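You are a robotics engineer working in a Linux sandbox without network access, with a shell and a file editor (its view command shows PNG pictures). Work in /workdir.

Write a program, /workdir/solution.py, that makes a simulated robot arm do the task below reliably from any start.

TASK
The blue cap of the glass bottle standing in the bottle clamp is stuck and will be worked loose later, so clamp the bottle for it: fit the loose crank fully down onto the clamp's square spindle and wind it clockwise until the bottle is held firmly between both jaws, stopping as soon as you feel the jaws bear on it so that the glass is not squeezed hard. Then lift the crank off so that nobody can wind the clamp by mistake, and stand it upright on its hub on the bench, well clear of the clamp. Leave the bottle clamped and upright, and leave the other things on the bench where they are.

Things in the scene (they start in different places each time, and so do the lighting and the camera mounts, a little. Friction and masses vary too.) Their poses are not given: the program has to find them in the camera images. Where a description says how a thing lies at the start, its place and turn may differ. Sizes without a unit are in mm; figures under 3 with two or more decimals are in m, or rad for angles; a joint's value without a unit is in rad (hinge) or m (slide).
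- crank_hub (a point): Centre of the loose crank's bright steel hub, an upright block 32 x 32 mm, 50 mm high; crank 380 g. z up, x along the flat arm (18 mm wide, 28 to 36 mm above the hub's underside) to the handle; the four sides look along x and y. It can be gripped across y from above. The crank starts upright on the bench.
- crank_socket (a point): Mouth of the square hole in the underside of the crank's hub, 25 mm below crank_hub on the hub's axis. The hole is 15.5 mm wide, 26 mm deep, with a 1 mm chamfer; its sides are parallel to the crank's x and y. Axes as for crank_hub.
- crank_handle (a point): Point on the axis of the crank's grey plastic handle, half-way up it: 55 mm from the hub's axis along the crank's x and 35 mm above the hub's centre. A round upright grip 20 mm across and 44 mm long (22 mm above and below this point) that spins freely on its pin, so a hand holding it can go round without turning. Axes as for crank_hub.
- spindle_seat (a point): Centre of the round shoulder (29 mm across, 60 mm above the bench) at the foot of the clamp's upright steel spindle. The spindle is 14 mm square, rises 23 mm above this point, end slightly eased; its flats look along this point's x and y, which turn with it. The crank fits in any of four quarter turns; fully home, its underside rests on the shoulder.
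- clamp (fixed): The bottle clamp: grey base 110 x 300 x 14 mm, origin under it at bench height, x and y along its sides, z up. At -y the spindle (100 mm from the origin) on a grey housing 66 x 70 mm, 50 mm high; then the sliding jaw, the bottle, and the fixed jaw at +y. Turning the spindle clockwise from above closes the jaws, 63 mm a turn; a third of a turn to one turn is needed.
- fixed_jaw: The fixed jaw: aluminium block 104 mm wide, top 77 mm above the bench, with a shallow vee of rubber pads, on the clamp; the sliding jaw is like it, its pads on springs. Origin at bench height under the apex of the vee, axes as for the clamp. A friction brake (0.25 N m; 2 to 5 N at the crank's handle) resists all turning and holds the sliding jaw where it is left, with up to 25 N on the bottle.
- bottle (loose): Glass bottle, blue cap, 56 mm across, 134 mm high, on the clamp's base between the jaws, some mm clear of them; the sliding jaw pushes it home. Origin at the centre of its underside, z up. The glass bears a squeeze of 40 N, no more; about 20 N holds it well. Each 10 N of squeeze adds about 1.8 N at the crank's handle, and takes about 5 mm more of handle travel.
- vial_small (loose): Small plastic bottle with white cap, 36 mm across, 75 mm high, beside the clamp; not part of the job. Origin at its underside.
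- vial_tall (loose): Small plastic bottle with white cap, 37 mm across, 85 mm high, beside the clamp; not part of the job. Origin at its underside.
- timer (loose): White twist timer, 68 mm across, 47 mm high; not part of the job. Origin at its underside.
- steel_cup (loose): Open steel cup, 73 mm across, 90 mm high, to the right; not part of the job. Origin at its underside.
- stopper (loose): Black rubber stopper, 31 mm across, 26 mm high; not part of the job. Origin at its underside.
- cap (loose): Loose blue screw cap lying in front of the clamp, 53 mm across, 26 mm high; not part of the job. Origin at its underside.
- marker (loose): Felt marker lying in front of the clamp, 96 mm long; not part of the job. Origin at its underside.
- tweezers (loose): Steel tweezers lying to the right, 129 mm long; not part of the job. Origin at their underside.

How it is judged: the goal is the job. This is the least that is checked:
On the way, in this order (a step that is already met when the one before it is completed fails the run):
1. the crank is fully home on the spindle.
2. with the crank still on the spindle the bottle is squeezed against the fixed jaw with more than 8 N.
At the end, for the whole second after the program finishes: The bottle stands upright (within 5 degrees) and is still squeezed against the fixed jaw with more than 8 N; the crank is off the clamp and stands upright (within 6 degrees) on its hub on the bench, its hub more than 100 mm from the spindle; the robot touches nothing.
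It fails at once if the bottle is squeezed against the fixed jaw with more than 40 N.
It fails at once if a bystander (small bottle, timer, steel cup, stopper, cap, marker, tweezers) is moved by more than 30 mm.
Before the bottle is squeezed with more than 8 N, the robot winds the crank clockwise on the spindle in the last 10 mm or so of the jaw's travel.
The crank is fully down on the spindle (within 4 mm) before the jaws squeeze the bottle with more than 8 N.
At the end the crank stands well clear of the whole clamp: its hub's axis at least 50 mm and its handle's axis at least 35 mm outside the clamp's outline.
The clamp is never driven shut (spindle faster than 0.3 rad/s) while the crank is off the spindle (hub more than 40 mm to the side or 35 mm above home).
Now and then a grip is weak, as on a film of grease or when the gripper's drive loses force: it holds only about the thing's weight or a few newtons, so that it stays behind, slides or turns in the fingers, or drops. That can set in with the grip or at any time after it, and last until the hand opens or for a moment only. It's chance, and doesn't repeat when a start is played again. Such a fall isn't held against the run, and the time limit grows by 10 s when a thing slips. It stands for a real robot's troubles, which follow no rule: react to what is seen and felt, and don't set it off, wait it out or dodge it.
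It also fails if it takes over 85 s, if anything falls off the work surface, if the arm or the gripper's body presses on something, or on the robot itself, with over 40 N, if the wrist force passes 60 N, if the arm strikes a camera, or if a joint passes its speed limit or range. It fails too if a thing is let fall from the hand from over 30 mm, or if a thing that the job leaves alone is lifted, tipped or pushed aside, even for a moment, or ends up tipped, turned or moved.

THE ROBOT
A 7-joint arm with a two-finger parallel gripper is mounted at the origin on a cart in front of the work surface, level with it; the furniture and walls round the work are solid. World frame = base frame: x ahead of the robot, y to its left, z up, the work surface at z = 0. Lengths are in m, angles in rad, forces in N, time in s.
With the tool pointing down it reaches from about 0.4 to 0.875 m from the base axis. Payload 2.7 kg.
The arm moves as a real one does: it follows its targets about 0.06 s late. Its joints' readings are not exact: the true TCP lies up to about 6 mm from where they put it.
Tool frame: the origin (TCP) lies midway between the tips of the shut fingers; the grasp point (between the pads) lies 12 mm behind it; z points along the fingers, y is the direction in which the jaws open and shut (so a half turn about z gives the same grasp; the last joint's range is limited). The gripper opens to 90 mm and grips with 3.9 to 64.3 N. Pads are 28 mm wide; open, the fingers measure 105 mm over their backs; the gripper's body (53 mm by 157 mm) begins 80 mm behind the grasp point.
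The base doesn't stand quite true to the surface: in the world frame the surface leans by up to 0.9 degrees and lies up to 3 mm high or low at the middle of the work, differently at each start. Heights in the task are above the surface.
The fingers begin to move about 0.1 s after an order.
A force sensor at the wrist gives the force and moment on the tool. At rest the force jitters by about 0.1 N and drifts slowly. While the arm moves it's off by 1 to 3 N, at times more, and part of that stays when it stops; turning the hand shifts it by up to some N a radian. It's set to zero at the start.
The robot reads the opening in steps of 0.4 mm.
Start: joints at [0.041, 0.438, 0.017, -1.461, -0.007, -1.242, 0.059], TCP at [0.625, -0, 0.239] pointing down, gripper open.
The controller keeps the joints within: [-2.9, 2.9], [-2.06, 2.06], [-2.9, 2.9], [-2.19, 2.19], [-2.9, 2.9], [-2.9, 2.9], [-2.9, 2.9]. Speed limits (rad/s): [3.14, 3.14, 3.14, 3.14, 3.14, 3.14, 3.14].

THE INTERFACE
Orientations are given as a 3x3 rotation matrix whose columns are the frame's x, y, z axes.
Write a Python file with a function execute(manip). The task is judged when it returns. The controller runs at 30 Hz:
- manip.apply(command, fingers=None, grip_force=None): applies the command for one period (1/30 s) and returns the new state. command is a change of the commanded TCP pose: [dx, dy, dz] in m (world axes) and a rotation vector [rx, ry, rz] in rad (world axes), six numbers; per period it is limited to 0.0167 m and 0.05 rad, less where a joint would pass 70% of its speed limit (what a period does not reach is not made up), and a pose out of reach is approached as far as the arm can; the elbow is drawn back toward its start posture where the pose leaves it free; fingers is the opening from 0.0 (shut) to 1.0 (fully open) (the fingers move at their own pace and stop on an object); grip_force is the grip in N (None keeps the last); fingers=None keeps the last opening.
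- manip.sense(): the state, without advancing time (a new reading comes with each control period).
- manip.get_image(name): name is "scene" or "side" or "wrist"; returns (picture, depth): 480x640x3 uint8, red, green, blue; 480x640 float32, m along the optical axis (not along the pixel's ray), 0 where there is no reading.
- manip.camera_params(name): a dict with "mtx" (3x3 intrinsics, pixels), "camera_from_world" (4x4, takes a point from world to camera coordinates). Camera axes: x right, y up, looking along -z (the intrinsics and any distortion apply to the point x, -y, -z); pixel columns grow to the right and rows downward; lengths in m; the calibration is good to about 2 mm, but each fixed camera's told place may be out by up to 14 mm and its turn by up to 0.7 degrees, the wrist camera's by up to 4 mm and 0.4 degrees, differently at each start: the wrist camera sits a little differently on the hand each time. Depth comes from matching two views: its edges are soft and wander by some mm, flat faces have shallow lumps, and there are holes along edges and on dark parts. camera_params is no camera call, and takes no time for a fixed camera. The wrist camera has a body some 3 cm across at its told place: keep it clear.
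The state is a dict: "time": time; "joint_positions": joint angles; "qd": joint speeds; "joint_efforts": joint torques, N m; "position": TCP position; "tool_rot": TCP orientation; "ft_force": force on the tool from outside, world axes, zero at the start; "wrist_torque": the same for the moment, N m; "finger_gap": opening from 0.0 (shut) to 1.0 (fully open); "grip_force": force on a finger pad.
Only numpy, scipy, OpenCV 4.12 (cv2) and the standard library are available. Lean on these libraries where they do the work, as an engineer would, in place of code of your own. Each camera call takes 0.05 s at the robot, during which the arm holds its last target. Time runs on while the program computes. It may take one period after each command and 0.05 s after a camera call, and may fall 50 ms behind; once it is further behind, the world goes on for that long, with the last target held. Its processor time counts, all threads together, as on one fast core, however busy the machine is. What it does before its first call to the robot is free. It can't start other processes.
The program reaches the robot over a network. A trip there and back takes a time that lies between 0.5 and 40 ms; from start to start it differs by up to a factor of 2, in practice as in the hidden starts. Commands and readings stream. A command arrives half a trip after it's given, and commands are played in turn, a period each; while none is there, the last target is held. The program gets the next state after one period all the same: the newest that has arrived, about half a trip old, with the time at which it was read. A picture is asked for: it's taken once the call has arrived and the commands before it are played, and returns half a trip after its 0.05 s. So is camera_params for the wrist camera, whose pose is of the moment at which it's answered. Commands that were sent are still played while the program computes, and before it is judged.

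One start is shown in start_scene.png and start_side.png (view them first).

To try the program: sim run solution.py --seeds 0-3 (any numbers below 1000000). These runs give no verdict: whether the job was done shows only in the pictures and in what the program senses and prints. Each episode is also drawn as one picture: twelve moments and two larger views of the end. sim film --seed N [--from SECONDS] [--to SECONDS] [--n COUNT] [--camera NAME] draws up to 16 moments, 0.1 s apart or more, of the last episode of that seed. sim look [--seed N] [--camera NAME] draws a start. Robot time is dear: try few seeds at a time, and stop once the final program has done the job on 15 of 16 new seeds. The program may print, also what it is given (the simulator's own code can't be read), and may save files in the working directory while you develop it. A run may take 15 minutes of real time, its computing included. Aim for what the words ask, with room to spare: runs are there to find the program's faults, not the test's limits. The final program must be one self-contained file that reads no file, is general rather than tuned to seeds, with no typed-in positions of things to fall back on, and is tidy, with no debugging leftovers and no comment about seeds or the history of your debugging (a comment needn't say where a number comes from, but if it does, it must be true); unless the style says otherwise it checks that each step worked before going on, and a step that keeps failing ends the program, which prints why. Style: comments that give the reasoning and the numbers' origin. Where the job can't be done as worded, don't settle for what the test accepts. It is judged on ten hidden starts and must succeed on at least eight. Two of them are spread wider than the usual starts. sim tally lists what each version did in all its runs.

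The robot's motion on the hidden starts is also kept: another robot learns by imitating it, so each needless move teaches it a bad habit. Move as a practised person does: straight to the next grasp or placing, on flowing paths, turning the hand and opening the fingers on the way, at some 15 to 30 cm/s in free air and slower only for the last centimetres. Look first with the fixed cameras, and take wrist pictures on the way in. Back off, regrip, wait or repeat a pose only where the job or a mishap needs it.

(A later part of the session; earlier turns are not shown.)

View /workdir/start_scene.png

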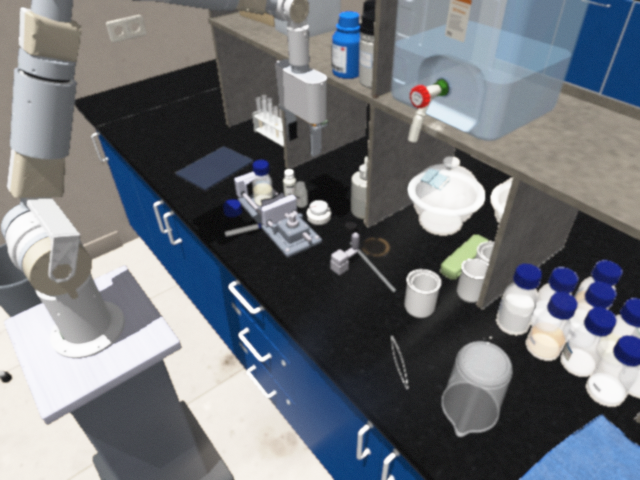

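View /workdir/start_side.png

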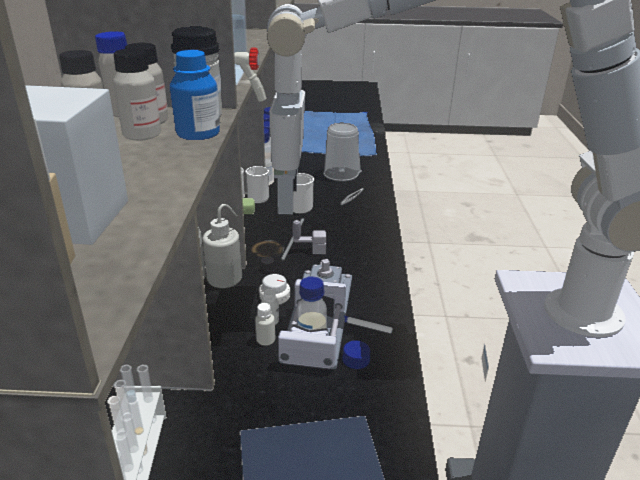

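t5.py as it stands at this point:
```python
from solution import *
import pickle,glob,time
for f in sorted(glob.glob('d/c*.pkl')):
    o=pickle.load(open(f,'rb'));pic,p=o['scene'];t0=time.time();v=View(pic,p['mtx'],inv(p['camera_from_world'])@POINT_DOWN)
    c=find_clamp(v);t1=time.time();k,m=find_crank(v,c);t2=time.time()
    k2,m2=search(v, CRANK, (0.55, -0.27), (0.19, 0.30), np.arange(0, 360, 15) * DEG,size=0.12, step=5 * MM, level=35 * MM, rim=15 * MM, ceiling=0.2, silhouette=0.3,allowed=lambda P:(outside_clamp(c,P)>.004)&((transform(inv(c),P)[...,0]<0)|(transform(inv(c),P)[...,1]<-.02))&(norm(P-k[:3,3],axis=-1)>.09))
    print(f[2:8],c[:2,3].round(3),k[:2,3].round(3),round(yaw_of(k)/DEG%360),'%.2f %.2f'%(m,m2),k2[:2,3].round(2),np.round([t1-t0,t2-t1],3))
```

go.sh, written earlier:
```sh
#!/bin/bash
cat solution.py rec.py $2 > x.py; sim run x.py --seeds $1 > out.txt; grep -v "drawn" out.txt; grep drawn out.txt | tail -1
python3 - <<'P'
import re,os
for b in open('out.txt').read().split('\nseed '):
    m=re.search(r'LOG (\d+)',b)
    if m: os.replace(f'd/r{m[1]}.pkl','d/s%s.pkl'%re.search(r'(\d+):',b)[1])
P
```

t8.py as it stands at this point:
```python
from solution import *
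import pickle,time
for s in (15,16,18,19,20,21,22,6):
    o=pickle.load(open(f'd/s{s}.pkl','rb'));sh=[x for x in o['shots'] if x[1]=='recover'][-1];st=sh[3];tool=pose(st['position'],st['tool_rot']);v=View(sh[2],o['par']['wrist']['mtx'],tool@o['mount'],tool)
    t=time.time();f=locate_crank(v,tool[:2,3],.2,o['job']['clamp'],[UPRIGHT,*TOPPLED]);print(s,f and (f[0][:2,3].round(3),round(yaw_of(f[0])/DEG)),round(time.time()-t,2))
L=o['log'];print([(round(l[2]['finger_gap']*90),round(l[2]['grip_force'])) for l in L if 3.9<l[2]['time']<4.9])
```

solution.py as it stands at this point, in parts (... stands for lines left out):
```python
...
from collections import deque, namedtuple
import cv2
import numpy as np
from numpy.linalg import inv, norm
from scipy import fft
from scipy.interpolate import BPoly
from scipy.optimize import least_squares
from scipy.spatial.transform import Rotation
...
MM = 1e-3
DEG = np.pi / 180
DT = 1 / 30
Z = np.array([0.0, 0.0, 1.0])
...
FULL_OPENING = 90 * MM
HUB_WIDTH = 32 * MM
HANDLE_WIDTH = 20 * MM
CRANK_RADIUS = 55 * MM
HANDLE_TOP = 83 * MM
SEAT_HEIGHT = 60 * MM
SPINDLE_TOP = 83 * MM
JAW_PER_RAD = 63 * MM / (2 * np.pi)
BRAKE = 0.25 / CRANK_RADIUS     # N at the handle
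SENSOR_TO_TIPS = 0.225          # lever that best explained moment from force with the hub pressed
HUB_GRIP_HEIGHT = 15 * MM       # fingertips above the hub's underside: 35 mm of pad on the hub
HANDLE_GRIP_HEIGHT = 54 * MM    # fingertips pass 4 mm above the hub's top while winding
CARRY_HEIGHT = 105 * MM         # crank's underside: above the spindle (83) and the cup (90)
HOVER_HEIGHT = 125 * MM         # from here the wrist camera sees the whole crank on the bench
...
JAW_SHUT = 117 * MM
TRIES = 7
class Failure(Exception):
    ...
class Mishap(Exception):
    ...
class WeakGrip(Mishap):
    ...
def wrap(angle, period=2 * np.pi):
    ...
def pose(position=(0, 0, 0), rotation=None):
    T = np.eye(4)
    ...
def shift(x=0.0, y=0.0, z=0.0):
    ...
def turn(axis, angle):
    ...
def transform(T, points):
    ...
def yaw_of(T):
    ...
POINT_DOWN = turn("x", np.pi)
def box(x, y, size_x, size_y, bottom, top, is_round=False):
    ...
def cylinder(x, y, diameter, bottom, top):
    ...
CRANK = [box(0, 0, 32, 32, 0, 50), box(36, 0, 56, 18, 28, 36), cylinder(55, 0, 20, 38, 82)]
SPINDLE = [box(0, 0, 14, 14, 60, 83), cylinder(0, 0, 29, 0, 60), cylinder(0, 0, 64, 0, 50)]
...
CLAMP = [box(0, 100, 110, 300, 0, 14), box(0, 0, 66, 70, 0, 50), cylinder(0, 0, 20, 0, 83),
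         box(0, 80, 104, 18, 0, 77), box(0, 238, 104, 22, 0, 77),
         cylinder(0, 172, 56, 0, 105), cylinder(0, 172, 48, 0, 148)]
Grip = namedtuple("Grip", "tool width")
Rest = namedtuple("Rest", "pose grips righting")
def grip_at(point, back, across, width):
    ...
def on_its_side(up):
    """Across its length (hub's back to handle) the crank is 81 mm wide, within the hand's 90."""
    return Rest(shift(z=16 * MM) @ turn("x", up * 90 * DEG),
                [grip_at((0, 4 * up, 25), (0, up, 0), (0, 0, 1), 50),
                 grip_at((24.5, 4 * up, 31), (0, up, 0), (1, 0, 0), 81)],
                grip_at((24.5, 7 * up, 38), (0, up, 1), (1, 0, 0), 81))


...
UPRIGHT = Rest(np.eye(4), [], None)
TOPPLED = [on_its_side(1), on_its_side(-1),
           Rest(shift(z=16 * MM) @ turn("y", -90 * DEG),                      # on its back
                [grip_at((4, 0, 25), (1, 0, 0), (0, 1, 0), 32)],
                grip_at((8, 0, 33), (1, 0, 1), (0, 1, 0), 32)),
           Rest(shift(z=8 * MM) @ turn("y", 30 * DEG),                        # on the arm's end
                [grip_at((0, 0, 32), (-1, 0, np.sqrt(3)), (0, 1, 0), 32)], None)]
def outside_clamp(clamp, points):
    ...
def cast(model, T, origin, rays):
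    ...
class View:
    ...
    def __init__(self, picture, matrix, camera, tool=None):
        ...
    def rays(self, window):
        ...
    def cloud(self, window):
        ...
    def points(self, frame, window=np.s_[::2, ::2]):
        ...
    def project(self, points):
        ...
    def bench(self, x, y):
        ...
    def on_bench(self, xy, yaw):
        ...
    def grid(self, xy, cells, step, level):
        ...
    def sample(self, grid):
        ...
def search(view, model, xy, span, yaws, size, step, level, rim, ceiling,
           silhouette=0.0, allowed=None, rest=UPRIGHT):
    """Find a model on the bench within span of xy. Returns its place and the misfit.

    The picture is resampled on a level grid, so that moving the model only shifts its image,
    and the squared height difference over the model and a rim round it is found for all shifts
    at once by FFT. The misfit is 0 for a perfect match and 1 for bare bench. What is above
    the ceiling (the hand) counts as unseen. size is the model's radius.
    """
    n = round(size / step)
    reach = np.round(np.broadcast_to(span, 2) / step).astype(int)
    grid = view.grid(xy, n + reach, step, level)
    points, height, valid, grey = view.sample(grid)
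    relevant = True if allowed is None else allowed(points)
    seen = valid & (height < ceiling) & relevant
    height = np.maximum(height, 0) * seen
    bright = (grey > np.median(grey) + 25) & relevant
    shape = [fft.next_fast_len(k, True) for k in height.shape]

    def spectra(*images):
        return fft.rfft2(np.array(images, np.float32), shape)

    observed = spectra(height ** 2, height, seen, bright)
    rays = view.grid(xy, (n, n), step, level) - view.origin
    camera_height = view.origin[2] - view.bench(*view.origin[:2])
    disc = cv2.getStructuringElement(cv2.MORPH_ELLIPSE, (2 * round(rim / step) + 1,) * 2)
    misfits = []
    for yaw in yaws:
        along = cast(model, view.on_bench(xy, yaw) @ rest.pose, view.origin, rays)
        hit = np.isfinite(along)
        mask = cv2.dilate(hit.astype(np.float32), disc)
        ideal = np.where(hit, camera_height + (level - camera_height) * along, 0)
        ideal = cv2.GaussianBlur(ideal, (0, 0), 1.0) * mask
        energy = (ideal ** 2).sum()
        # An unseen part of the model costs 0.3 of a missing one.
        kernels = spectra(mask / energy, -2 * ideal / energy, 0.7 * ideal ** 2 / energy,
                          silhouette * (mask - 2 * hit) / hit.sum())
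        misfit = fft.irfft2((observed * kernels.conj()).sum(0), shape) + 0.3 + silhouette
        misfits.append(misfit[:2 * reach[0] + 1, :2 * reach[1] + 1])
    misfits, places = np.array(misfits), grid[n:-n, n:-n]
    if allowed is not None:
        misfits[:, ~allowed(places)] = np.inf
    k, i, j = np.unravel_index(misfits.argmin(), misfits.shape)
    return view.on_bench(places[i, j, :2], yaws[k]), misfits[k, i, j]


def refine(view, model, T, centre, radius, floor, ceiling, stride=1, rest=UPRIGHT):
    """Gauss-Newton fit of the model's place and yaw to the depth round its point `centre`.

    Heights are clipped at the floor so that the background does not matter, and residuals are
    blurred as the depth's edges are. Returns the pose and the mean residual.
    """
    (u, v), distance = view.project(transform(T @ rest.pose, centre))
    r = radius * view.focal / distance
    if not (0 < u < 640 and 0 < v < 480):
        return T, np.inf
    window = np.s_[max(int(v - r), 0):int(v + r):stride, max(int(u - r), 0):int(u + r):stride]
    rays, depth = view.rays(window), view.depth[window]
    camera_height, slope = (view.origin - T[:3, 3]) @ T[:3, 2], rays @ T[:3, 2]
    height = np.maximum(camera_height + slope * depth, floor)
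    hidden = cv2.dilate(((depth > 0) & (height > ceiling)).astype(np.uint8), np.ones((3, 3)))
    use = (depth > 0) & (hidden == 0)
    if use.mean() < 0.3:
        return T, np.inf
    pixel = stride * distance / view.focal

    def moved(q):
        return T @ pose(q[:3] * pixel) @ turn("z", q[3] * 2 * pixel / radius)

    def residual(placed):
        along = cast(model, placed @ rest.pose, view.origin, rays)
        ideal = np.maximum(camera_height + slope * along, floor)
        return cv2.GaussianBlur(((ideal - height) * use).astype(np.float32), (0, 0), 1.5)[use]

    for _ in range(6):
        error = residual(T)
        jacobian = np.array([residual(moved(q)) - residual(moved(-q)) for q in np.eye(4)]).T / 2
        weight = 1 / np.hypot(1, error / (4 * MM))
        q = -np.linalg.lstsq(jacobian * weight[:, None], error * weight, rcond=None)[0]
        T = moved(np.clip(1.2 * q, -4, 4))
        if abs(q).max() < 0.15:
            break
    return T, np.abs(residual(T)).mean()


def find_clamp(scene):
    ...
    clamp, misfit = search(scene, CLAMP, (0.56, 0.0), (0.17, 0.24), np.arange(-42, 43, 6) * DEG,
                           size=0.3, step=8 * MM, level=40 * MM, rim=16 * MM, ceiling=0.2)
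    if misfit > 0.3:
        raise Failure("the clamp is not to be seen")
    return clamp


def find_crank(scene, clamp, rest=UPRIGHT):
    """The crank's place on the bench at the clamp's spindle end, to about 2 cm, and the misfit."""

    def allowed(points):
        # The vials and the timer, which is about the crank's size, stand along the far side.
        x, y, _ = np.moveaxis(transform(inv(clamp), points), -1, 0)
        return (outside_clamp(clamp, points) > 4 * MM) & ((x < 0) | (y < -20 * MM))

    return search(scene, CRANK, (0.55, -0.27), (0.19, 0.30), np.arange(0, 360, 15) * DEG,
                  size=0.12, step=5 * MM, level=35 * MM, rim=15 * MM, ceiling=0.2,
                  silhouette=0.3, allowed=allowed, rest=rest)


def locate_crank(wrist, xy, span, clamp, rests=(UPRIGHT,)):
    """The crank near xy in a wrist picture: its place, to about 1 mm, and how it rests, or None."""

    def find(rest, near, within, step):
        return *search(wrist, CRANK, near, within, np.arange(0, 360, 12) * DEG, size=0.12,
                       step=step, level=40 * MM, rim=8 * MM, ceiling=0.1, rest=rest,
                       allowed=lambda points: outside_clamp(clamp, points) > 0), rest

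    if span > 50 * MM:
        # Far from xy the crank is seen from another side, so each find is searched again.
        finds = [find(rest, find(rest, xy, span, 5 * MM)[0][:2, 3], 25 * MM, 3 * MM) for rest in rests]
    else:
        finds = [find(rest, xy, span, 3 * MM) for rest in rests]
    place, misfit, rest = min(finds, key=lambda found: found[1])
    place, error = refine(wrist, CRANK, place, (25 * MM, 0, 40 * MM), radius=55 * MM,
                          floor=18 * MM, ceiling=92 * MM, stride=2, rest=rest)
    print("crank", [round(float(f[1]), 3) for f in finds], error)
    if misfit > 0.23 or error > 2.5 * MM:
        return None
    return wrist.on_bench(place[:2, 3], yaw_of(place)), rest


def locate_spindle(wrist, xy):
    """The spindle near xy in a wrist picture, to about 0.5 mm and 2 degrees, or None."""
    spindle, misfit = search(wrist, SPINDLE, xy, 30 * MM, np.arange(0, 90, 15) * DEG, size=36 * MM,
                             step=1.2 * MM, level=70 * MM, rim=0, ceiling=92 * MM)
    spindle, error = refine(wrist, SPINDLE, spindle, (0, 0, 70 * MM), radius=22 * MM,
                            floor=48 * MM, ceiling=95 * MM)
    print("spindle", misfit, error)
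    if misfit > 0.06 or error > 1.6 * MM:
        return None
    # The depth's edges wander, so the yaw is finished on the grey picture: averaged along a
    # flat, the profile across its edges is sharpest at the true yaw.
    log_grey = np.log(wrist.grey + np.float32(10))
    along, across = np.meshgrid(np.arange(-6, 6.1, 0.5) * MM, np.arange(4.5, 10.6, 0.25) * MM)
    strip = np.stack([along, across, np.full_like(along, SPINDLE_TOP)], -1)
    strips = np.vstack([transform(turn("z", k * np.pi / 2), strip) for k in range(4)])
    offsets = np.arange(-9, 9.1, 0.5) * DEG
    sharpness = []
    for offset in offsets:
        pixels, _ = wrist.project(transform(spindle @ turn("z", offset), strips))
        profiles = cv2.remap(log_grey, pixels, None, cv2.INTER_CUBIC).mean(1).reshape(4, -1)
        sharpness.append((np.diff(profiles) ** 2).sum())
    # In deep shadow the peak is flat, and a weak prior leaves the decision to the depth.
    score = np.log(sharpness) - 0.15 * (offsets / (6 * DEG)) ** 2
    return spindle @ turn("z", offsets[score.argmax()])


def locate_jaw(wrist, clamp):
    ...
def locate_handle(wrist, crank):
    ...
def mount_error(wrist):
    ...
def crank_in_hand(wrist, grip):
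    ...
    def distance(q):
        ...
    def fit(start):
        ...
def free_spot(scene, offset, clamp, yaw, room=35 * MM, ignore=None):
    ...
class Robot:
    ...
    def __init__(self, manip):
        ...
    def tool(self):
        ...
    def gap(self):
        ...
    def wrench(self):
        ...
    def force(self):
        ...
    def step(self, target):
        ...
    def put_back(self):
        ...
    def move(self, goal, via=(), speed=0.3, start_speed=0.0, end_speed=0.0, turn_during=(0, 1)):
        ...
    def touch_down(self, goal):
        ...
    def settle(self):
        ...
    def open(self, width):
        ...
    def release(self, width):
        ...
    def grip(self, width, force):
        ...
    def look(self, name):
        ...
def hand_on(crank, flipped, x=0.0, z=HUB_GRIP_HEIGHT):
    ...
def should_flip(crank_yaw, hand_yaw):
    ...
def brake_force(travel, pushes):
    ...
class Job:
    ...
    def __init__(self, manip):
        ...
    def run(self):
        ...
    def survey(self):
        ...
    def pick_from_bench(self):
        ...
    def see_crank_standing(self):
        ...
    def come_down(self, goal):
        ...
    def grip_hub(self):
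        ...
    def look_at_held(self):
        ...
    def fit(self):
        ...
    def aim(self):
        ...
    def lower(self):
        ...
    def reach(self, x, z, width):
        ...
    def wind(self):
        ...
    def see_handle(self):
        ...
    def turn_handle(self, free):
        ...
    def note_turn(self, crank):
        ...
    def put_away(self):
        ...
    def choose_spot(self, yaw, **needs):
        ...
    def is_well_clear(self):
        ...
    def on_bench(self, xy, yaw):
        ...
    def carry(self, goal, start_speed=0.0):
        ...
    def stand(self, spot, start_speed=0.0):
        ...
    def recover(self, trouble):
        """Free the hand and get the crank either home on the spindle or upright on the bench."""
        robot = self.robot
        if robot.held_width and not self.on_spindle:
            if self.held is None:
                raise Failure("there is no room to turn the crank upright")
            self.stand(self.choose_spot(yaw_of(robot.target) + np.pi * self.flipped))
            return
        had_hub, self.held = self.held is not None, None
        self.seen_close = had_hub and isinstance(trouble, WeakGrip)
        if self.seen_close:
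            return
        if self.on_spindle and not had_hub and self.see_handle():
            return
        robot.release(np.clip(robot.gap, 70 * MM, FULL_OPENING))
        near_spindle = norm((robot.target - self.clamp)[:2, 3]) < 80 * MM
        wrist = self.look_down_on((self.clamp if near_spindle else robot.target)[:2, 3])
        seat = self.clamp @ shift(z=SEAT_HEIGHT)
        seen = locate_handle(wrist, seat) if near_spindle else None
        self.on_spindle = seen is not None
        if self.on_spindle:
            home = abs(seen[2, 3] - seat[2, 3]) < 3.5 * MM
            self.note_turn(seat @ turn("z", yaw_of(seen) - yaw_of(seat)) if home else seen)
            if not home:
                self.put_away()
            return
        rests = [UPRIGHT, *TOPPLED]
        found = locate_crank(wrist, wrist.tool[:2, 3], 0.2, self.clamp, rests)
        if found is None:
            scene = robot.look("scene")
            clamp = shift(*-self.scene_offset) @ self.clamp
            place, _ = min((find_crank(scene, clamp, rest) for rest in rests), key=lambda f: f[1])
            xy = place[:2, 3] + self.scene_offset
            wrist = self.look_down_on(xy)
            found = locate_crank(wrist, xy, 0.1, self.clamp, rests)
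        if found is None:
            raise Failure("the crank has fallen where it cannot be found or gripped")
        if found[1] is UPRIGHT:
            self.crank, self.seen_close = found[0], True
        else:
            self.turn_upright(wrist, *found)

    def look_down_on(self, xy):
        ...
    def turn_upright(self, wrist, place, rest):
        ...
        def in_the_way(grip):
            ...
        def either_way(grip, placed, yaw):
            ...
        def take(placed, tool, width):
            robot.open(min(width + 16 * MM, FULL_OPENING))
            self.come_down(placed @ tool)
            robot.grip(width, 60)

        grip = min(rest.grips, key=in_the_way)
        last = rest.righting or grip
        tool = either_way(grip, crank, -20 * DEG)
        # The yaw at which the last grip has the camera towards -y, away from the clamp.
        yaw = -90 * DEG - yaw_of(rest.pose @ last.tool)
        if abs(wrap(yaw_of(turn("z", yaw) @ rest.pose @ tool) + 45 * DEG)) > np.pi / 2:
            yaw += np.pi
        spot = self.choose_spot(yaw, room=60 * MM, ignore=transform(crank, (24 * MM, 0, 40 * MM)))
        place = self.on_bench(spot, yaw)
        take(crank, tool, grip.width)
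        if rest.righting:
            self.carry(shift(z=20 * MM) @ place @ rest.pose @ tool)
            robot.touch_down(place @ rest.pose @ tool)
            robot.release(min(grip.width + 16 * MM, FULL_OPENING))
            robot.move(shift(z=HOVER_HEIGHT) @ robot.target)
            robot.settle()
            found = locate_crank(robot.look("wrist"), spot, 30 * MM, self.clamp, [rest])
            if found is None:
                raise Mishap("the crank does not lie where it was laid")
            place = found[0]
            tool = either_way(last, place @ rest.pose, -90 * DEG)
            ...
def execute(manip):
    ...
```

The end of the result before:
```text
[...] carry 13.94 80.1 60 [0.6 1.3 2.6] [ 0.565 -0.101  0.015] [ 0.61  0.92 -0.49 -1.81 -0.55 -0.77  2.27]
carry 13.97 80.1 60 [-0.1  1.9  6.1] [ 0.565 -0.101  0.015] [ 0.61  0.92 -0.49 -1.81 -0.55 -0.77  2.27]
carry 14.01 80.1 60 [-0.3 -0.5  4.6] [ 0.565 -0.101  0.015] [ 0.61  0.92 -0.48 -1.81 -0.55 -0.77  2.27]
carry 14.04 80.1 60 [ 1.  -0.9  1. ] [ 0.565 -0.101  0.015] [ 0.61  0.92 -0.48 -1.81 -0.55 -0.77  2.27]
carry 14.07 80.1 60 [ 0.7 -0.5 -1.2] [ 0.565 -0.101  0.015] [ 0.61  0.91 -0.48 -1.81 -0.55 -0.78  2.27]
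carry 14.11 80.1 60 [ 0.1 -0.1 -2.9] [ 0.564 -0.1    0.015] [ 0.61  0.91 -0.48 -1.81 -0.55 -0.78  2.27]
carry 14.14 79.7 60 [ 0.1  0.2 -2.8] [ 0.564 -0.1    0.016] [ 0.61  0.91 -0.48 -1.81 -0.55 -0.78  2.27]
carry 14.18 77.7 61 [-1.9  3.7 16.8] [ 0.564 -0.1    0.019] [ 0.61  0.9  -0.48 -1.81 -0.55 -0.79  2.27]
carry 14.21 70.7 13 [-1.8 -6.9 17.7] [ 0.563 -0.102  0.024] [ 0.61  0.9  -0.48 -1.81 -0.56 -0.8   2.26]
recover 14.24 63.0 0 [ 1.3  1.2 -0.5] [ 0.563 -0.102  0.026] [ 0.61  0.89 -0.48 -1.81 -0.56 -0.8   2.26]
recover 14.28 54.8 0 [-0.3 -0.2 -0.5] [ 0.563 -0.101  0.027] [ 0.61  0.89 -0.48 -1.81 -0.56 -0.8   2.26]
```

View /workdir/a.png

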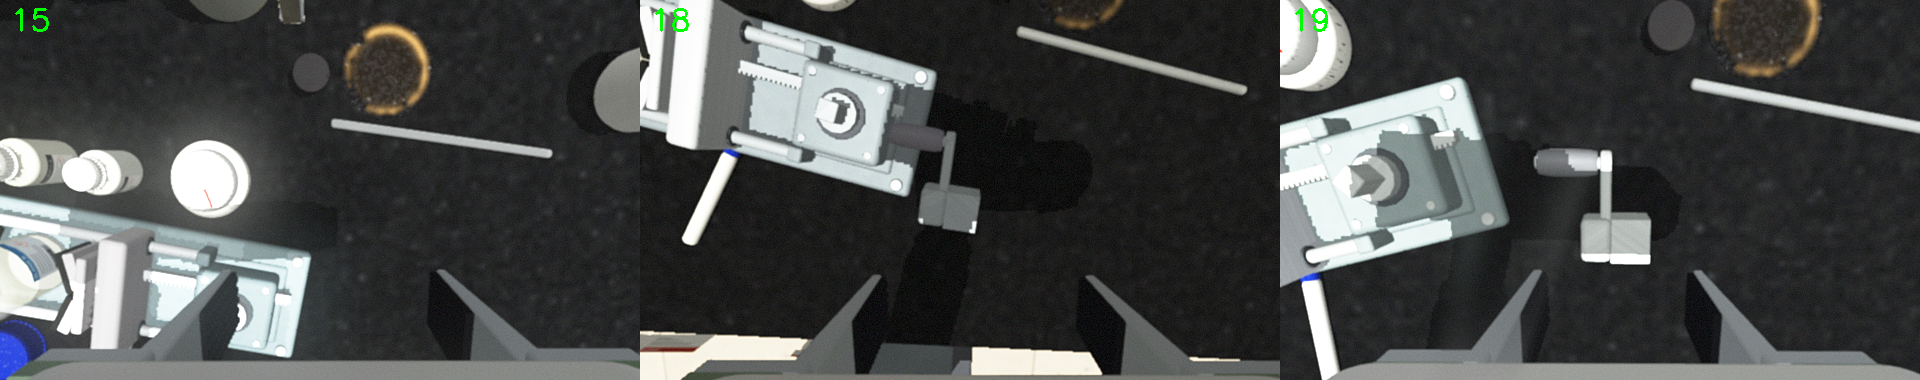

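```bash
cd /workdir; python3 - <<'E'
s=open('solution.py').read()
def rep(a,b):
    global s
    assert s.count(a)==1,(s.count(a),a)
    s=s.replace(a,b)
rep('''    """Across its length (hub's back to handle) the crank is 81 mm wide, within the hand's 90."""''','''    """From the hub's back to the arm's end the crank is 80 mm long, within the hand's 90.

    The pads keep off the handle, which would roll out of them.
    """''')
rep('''grip_at((24.5, 4 * up, 31), (0, up, 0), (1, 0, 0), 81)],
                grip_at((24.5, 7 * up, 38), (0, up, 1), (1, 0, 0), 81))''','''grip_at((24, 3 * up, 23), (0, up, 0), (1, 0, 0), 80)],
                grip_at((24, 4.5 * up, 23), (0, up, 1), (1, 0, 0), 80))''')
rep('''floor, ceiling, stride=1, rest=UPRIGHT):
    """Gauss-Newton fit of the model's place and yaw to the depth round its point `centre`.
''','''floor, ceiling, stride=1, rest=UPRIGHT, allowed=None):
    """Gauss-Newton fit of the model's place and yaw to the depth round its point `centre`.
''')
rep('''    blurred as the depth's edges are. Returns the pose and the mean residual.''','''    blurred as the depth's edges are. A toppled crank may lean on something, so its tilt is
    fitted too. Returns the place and the mean residual.''')
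rep('''    if use.mean() < 0.3:''','''    if allowed is not None:
        use &= allowed(view.origin + rays * depth[..., None])
    if use.mean() < 0.3:''')
rep('''        return T @ pose(q[:3] * pixel) @ turn("z", q[3] * 2 * pixel / radius)
''','''        rotation = np.pad(q[3:], (6 - len(q), 0)) * 2 * pixel / radius
        return T @ pose(q[:3] * pixel, Rotation.from_rotvec(rotation).as_matrix())
''')
rep('''    for _ in range(6):
        error = residual(T)
        jacobian = np.array([residual(moved(q)) - residual(moved(-q)) for q in np.eye(4)]).T / 2''','''    nudges = np.eye(4 if rest is UPRIGHT else 6)
    for _ in range(6 if rest is UPRIGHT else 15):
        error = residual(T)
        jacobian = np.array([residual(moved(q)) - residual(moved(-q)) for q in nudges]).T / 2''')
rep('''    def find(rest, near, within, step):''','''    def allowed(points):
        return outside_clamp(clamp, points) > 0

    def find(rest, near, within, step):''')
rep('''rest=rest,
                       allowed=lambda points: outside_clamp(clamp, points) > 0), rest''','''rest=rest,
                       allowed=allowed), rest''')
rep("floor=18 * MM, ceiling=92 * MM, stride=2, rest=rest)","floor=18 * MM, ceiling=92 * MM, stride=2, rest=rest, allowed=allowed)")
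rep('''    return wrist.on_bench(place[:2, 3], yaw_of(place)), rest''','''    return (wrist.on_bench(place[:2, 3], yaw_of(place)) if rest is UPRIGHT else place), rest''')
rep('''            place = found[0]
''','''            place = self.on_bench(found[0][:2, 3], yaw_of(found[0]))
            place[2, 3] = found[0][2, 3]
''')
open('solution.py','w').write(s)
E
cat > t8.py <<'E'
from solution import *
import pickle,time,sys
T=[]
for s in sys.argv[1:]:
  o=pickle.load(open(f'd/s{s}.pkl','rb'))
  for sh in [x for x in o['shots'] if x[1] in('recover','look_down_on') and x[0]=='wrist'][:2]:
    st=sh[3];tool=pose(st['position'],st['tool_rot']);v=View(sh[2],o['par']['wrist']['mtx'],tool@o['mount'],tool)
    t=time.time();f=locate_crank(v,tool[:2,3],.2,o['job']['clamp'],[UPRIGHT,*TOPPLED]);print(s,f and (f[0][:3,3].round(4),Rotation.from_matrix(f[0][:3,:3]).as_euler('xyz',True).round(1)),round(time.time()-t,2))
    im=sh[2][0][...,::-1].copy()
    if f:
        hit=np.isfinite(cast(CRANK,f[0]@f[1].pose,v.origin,v.rays(np.s_[:,:]))).astype(np.uint8);cv2.drawContours(im,cv2.findContours(hit,0,1)[0],-1,(0,0,255))
    T.append(im[:380])
while len(T)%3: T.append(T[0]*0)
cv2.imwrite('a.png',np.vstack([np.hstack(T[i:i+3]) for i in range(0,len(T),3)]))
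E
python3 t8.py 15 18 19 22 21 20
```

View /workdir/a.png

```text
crank [0.3, 0.287, 0.165, 0.259, 0.25] 0.00074304146
15 (array([ 0.4372,  0.1406, -0.003 ]), array([ -0.7,   0.4, -24.7])) 0.69
crank [0.275, 0.27, 0.271, 0.285, 0.27] inf
15 None 0.68
crank [0.246, 0.218, 0.218, 0.27, 0.2] 0.0013792936
18 (array([ 0.4989, -0.1377,  0.0122]), array([-12.1,  59.9,  72.2])) 0.84
crank [0.276, 0.291, 0.172, 0.299, 0.197] 0.00046085098
18 (array([ 0.5016, -0.1307, -0.001 ]), array([ 1.5, -5.6, -5.5])) 0.52
crank [0.253, 0.171, 0.088, 0.272, 0.243] 0.00037669507
19 (array([ 0.5683, -0.0783, -0.0035]), array([-1.000e-01, -8.000e-01,  1.125e+02])) 0.73
crank [0.3, 0.296, 0.091, 0.3, 0.3] 0.00030636956
19 (array([ 0.5542, -0.1279, -0.004 ]), array([ 1.3,  0.9, -6.7])) 0.74
crank [0.217, 0.223, 0.061, 0.273, 0.183] 0.00034776275
22 (array([ 0.4662, -0.091 , -0.0014]), array([  0.8,   1.1, -81.2])) 0.74
crank [0.274, 0.112, 0.235, 0.285, 0.267] 0.00034529765
21 (array([ 0.5299, -0.1819,  0.0023]), array([ 5.000e-01,  1.000e-01, -1.765e+02])) 0.73
crank [0.281, 0.056, 0.278, 0.297, 0.279] 0.00031291123
20 (array([ 0.4769, -0.2935,  0.0014]), array([ -0.6,   0.5, -50. ])) 0.45
```

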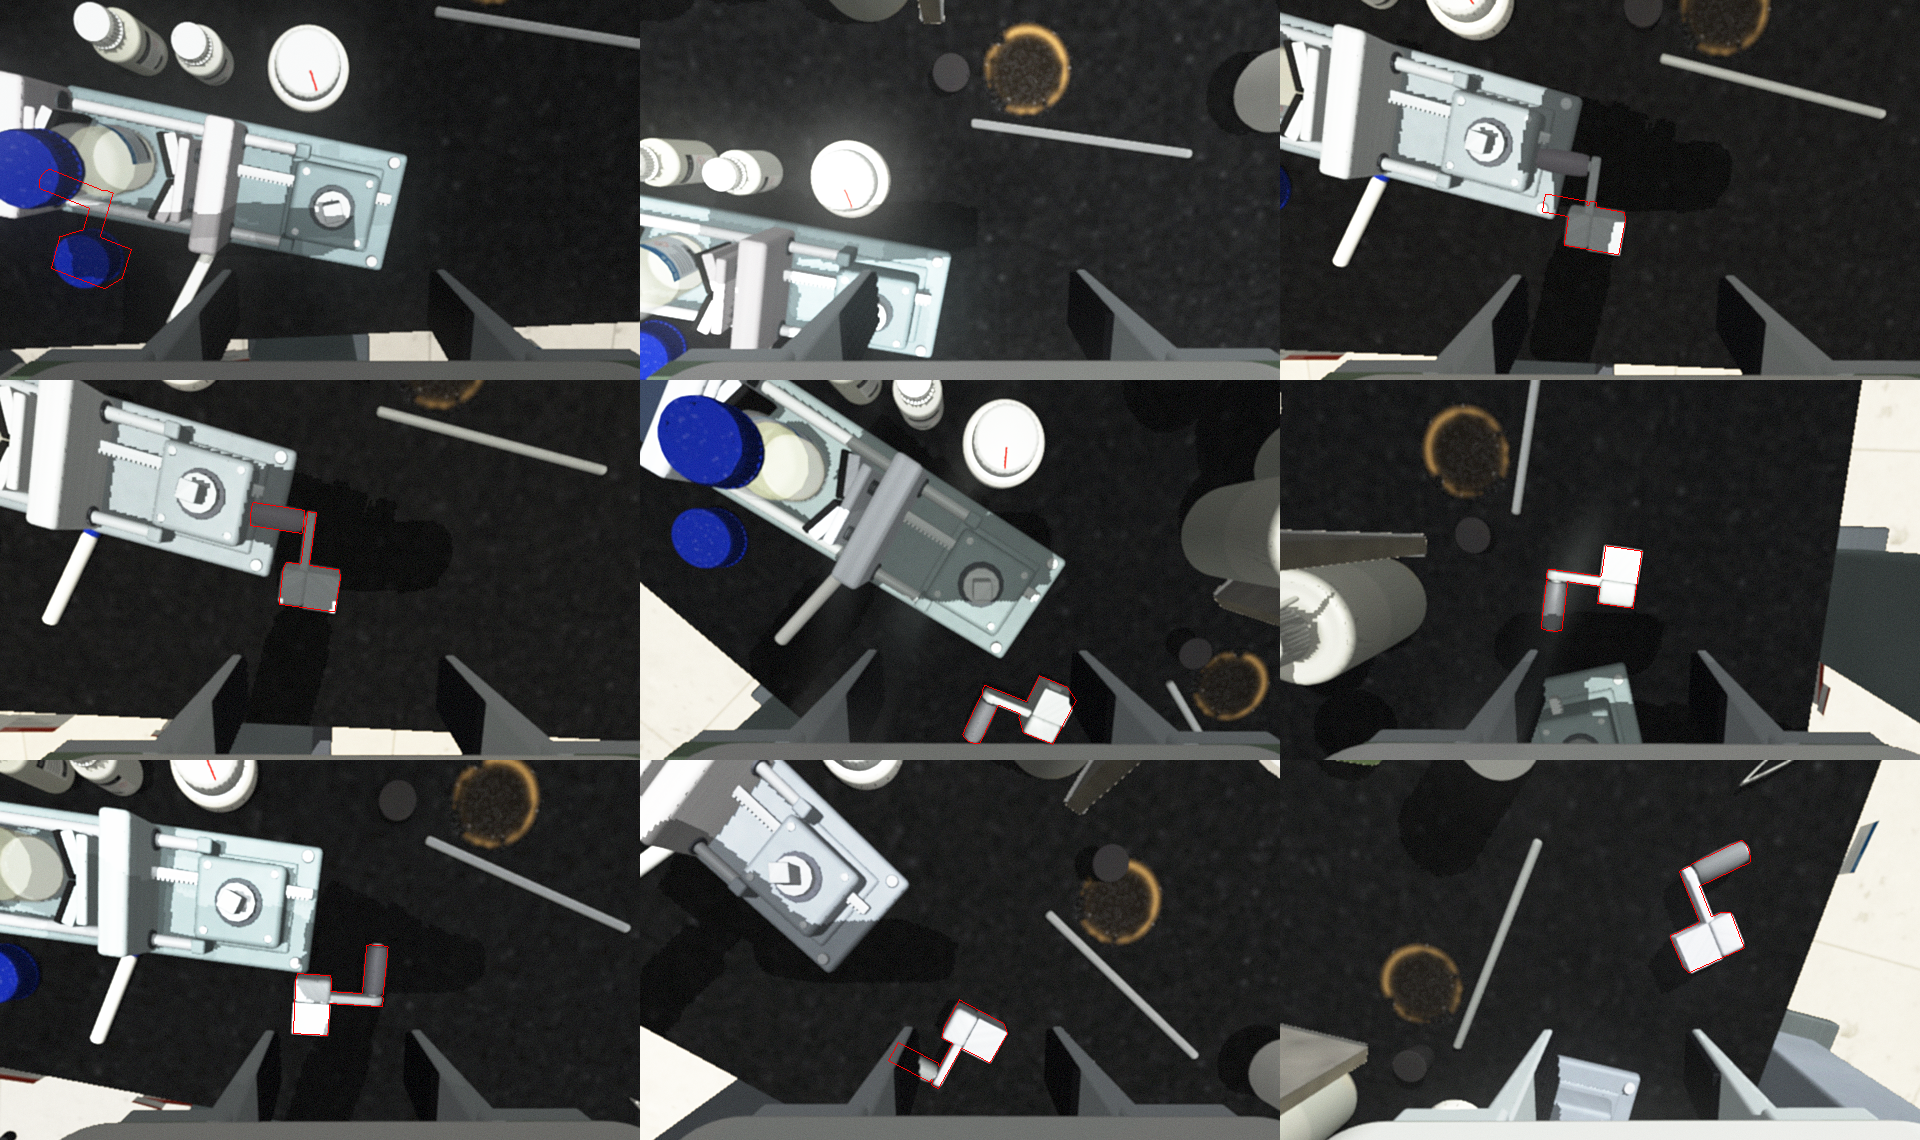

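```bash
cd /workdir; python3 - <<'E'
s=open('solution.py').read()
def rep(a,b):
    global s
    assert s.count(a)==1,(s.count(a),a)
    s=s.replace(a,b)
i=s.index("def find_crank");j=s.index("def locate_spindle")
s=s[:i]+'''def crank_ground(clamp):
    """A test for the points that may belong to a crank on the bench.

    Left out are the clamp and the things of about the hub's size that stand along it: the timer
    and the vials on the far side, the loose cap on the near side.
    """

    def allowed(points):
        x, y, _ = np.moveaxis(transform(inv(clamp), points), -1, 0)
        return (outside_clamp(clamp, points) > 2 * MM) & (y < np.where(x < 0, 90 * MM, -20 * MM))

    return allowed


def find_crank(scene, clamp, rest=UPRIGHT):
    """The crank's place on the bench at the clamp's spindle end, to about 2 cm, and the misfit."""
    return search(scene, CRANK, (0.55, -0.27), (0.19, 0.30), np.arange(0, 360, 15) * DEG,
                  size=0.12, step=5 * MM, level=35 * MM, rim=15 * MM, ceiling=0.2,
                  silhouette=0.3, allowed=crank_ground(clamp), rest=rest)


def locate_crank(wrist, xy, span, clamp, rests=(UPRIGHT,)):
    """The crank near xy in a wrist picture: its place, to about 1 mm, and how it rests, or None."""
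    allowed = crank_ground(clamp)

    def find(rest, near, within, step):
        return *search(wrist, CRANK, near, within, np.arange(0, 360, 12) * DEG, size=0.12,
                       step=step, level=40 * MM, rim=8 * MM, ceiling=0.1, rest=rest,
                       allowed=allowed), rest

    if span > 50 * MM:
        # Far from xy the crank is seen from another side, so each find is searched again.
        finds = [find(rest, find(rest, xy, span, 5 * MM)[0][:2, 3], 25 * MM, 3 * MM) for rest in rests]
    else:
        finds = [find(rest, xy, span, 3 * MM) for rest in rests]
    for rough, misfit, rest in sorted(finds, key=lambda found: found[1]):
        if misfit > 0.25:
            break
        place, error = refine(wrist, CRANK, rough, (25 * MM, 0, 40 * MM), radius=55 * MM,
                              floor=18 * MM, ceiling=92 * MM, stride=2, rest=rest, allowed=allowed)
        print("crank", [round(float(f[1]), 3) for f in finds], error)
        # True fits leave 0.3 to 0.7 mm.
        if error < 1.2 * MM and place[2, 2] > np.cos(25 * DEG):
            return (wrist.on_bench(place[:2, 3], yaw_of(place)) if rest is UPRIGHT else place), rest
    return None


'''+s[j:]
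open('solution.py','w').write(s)
E
python3 t5.py | awk '{print $(NF-8),$(NF-7),$(NF-6),$(NF-5),$(NF-4)}' | tr '\n' ';'; python3 t8.py 15 18 19; ./go.sh 19-22 hook_drop.py | grep -v "^    \(spindle\|jaw \[\|LOG\)"
```

View /workdir/pics/film_67_15.png

```text
180 0.13 0.56 [ 0.56;-0.305] 30 0.13 0.54 [;] 90 0.25 0.55 [;] 270 0.17 0.55 [;0.53 -0.335] 75 0.16 0.54;-0.37] 225 0.11 0.55 [;-0.305] 180 0.14 0.55 [;-0.165] 60 0.23 0.45 [;-0.275] 240 0.14 0.54 [;-0.23] 300 0.16 0.57 [;-0.225] 210 0.19 0.51 [;] 240 0.16 0.50 [;-0.355] 345 0.22 0.58 [;45 0.19 0.57 [ 0.62;-0.245] 105 0.18 0.56 [;] 45 0.14 0.59 [;210 0.14 0.55 [ 0.56;-0.395] 195 0.17 0.55 [;] 195 0.20 0.56 [;75 0.23 0.56 [ 0.51;15 0.15 0.58 [ 0.58;270 0.16 0.55 [ 0.41;-0.365] 150 0.15 0.54 [;-0.235] 75 0.17 0.55 [;-0.325] 315 0.11 0.55 [;-0.145] 225 0.13 0.53 [;-0.19] 300 0.15 0.53 [;225 0.12 0.52 [ 0.52;-0.155] 180 0.18 0.55 [;] 120 0.29 0.54 [;15 None 0.46
15 None 0.48
crank [0.266, 0.25, 0.249, 0.289, 0.197] 0.0013202431
crank [0.266, 0.25, 0.249, 0.289, 0.197] inf
crank [0.266, 0.25, 0.249, 0.289, 0.197] inf
18 None 0.49
crank [0.274, 0.3, 0.17, 0.3, 0.195] 0.00046699174
18 (array([ 0.5016, -0.1309, -0.0007]), array([ 1. , -5.7, -5.4])) 0.43
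crank [0.253, 0.195, 0.088, 0.269, 0.243] 0.00037669507
19 (array([ 0.5683, -0.0783, -0.0035]), array([-1.000e-01, -8.000e-01,  1.125e+02])) 0.45
crank [0.3, 0.271, 0.091, 0.3, 0.3] 0.00030636956
19 (array([ 0.5542, -0.1279, -0.004 ]), array([ 1.3,  0.9, -6.7])) 0.46
seed 19: ran (38.68 s, 1.06 s of it while the program computed)
  peaks (forces smoothed over 0.04 s; joint_speed as a share of its limit): {'wrist_N': 20.94, 'joint_speed': 0.69}
  printed:
    crank [0.061] 0.0004794133
    DROP aim [0.578 0.019 0.119] 4.025
    4.4 s: the crank has slid too far in the fingers
    4.5 s: the crank slid out of the fingers
    crank [0.379, 0.113, 0.298, 0.299, 0.314] 0.0003302123
    placed -3.3
    crank [0.074] 0.0002804458
    placed -2.0
    crank [0.087] 0.00046935218
    in hand [ 0.37 -0.35 -0.09] 0.91
    home [ 0.   0.2 60.2] [ 0.  -0.3] 5.1 0.0 27.75
    handle [57.6 -1.  83.2] 363
    wound [207.7 204.1   8.    4.9 -27.7  -1.7  -1.8] jaw 0.11635541132308848
    handle [53.7  0.9 82.4] 335
    jaw sum 0.11619279342703231
    in hand [-0.73  0.75 -0.39] 0.93
    placed -1.2
    crank [0.084] 0.00060031377
seed 20: ran (47.2 s, 0.55 s of it while the program computed)
  peaks (forces smoothed over 0.04 s; joint_speed as a share of its limit): {'wrist_N': 32.18, 'joint_speed': 0.67}
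  printed:
    crank [0.125] 0.00043574945
    DROP aim [ 0.488 -0.307  0.122] 4.3833
    4.8 s: the crank slid out of the fingers
    crank [0.244, 0.093, 0.278, 0.256, 0.208] 0.0003673555
    placed -4.0
    crank [0.055] 0.0003073356
    14.9 s: the crank slid out of the fingers
    crank [0.292, 0.048, 0.262, 0.282, 0.282] 0.00032251267
    placed -3.3
    crank [0.061] 0.00031197822
    placed 4.7
    crank [0.068] 0.00048186674
    in hand [-3.64 -1.02  0.05] 0.92
    home [-0.1  0.  60.2] [0.2 0.1] 5.2 0.0 34.4667
    handle [54.2  0.3 82.3] 352
    wound [251.8 247.5   9.    5.9 -71.8  -3.1  -0. ] jaw 0.11624767275063816
    handle [56.5 -0.8 82.9] 344
    jaw sum 0.11639196495854794
    in hand [-0.02 -1.21  0.53] 0.93
    placed -2.2
    crank [0.117] 0.0006078322
seed 21: ran (39.37 s, 0.89 s of it while the program computed)
  peaks (forces smoothed over 0.04 s; joint_speed as a share of its limit): {'wrist_N': 20.62, 'joint_speed': 0.7}
  printed:
    crank [0.07] 0.0005231685
    DROP aim [ 0.572 -0.278  0.123] 4.6083
    5.0 s: the crank slid out of the fingers
    crank [0.307, 0.319, 0.06, 0.308, 0.306] 0.00031540776
    placed -6.0
    crank [0.057] 0.00029397043
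    placed -1.3
    crank [0.079] 0.00041308237
    in hand [-1.62 -0.72  0.05] 0.96
    home [-0.3 -0.6 59.6] [ 0.6 -0.3] 4.8 0.0 28.0583
    handle [53.3 -1.3 82.1] 344
    wound [218.8 214.2   8.1   5.  -38.8  -3.    1.4] jaw 0.11621132229463474
    handle [57.6 -1.  82.2] 350
    jaw sum 0.11638255821131153
    in hand [-1.32 -1.56  0.74] 0.95
    placed -1.0
    crank [0.07] 0.00072470214
seed 22: ran (36.12 s, 0.53 s of it while the program computed)
  peaks (forces smoothed over 0.04 s; joint_speed as a share of its limit): {'wrist_N': 25.36, 'joint_speed': 0.53}
  printed:
    crank [0.132] 0.00074786204
    DROP aim [ 0.493 -0.156  0.121] 4.2167
    4.6 s: the crank slid out of the fingers
    crank [0.3, 0.241, 0.25, 0.053, 0.299] 0.0009269586
    placed -4.0
    crank [0.08] 0.00056424824
    placed 4.7
    crank [0.077] 0.0006359176
    in hand [-0.66 -2.08  0.56] 0.93
    home [ 0.3 -0.2 59.9] [ 0.4 -0.2] 4.6 0.0 24.725
    handle [57.4  0.  83. ] 363
    wound [242.  237.7   8.5   5.5 -62.    1.   -2. ] jaw 0.11623242083758346
    handle [53.4  0.6 82.6] 326
    jaw sum 0.11612726393450037
    in hand [ 0.17 -2.92  0.8 ] 0.91
    placed -1.0
    crank [0.094] 0.0005928307
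4 run
seed 22 drawn, picture: /workdir/pics/film_71_22.png
```

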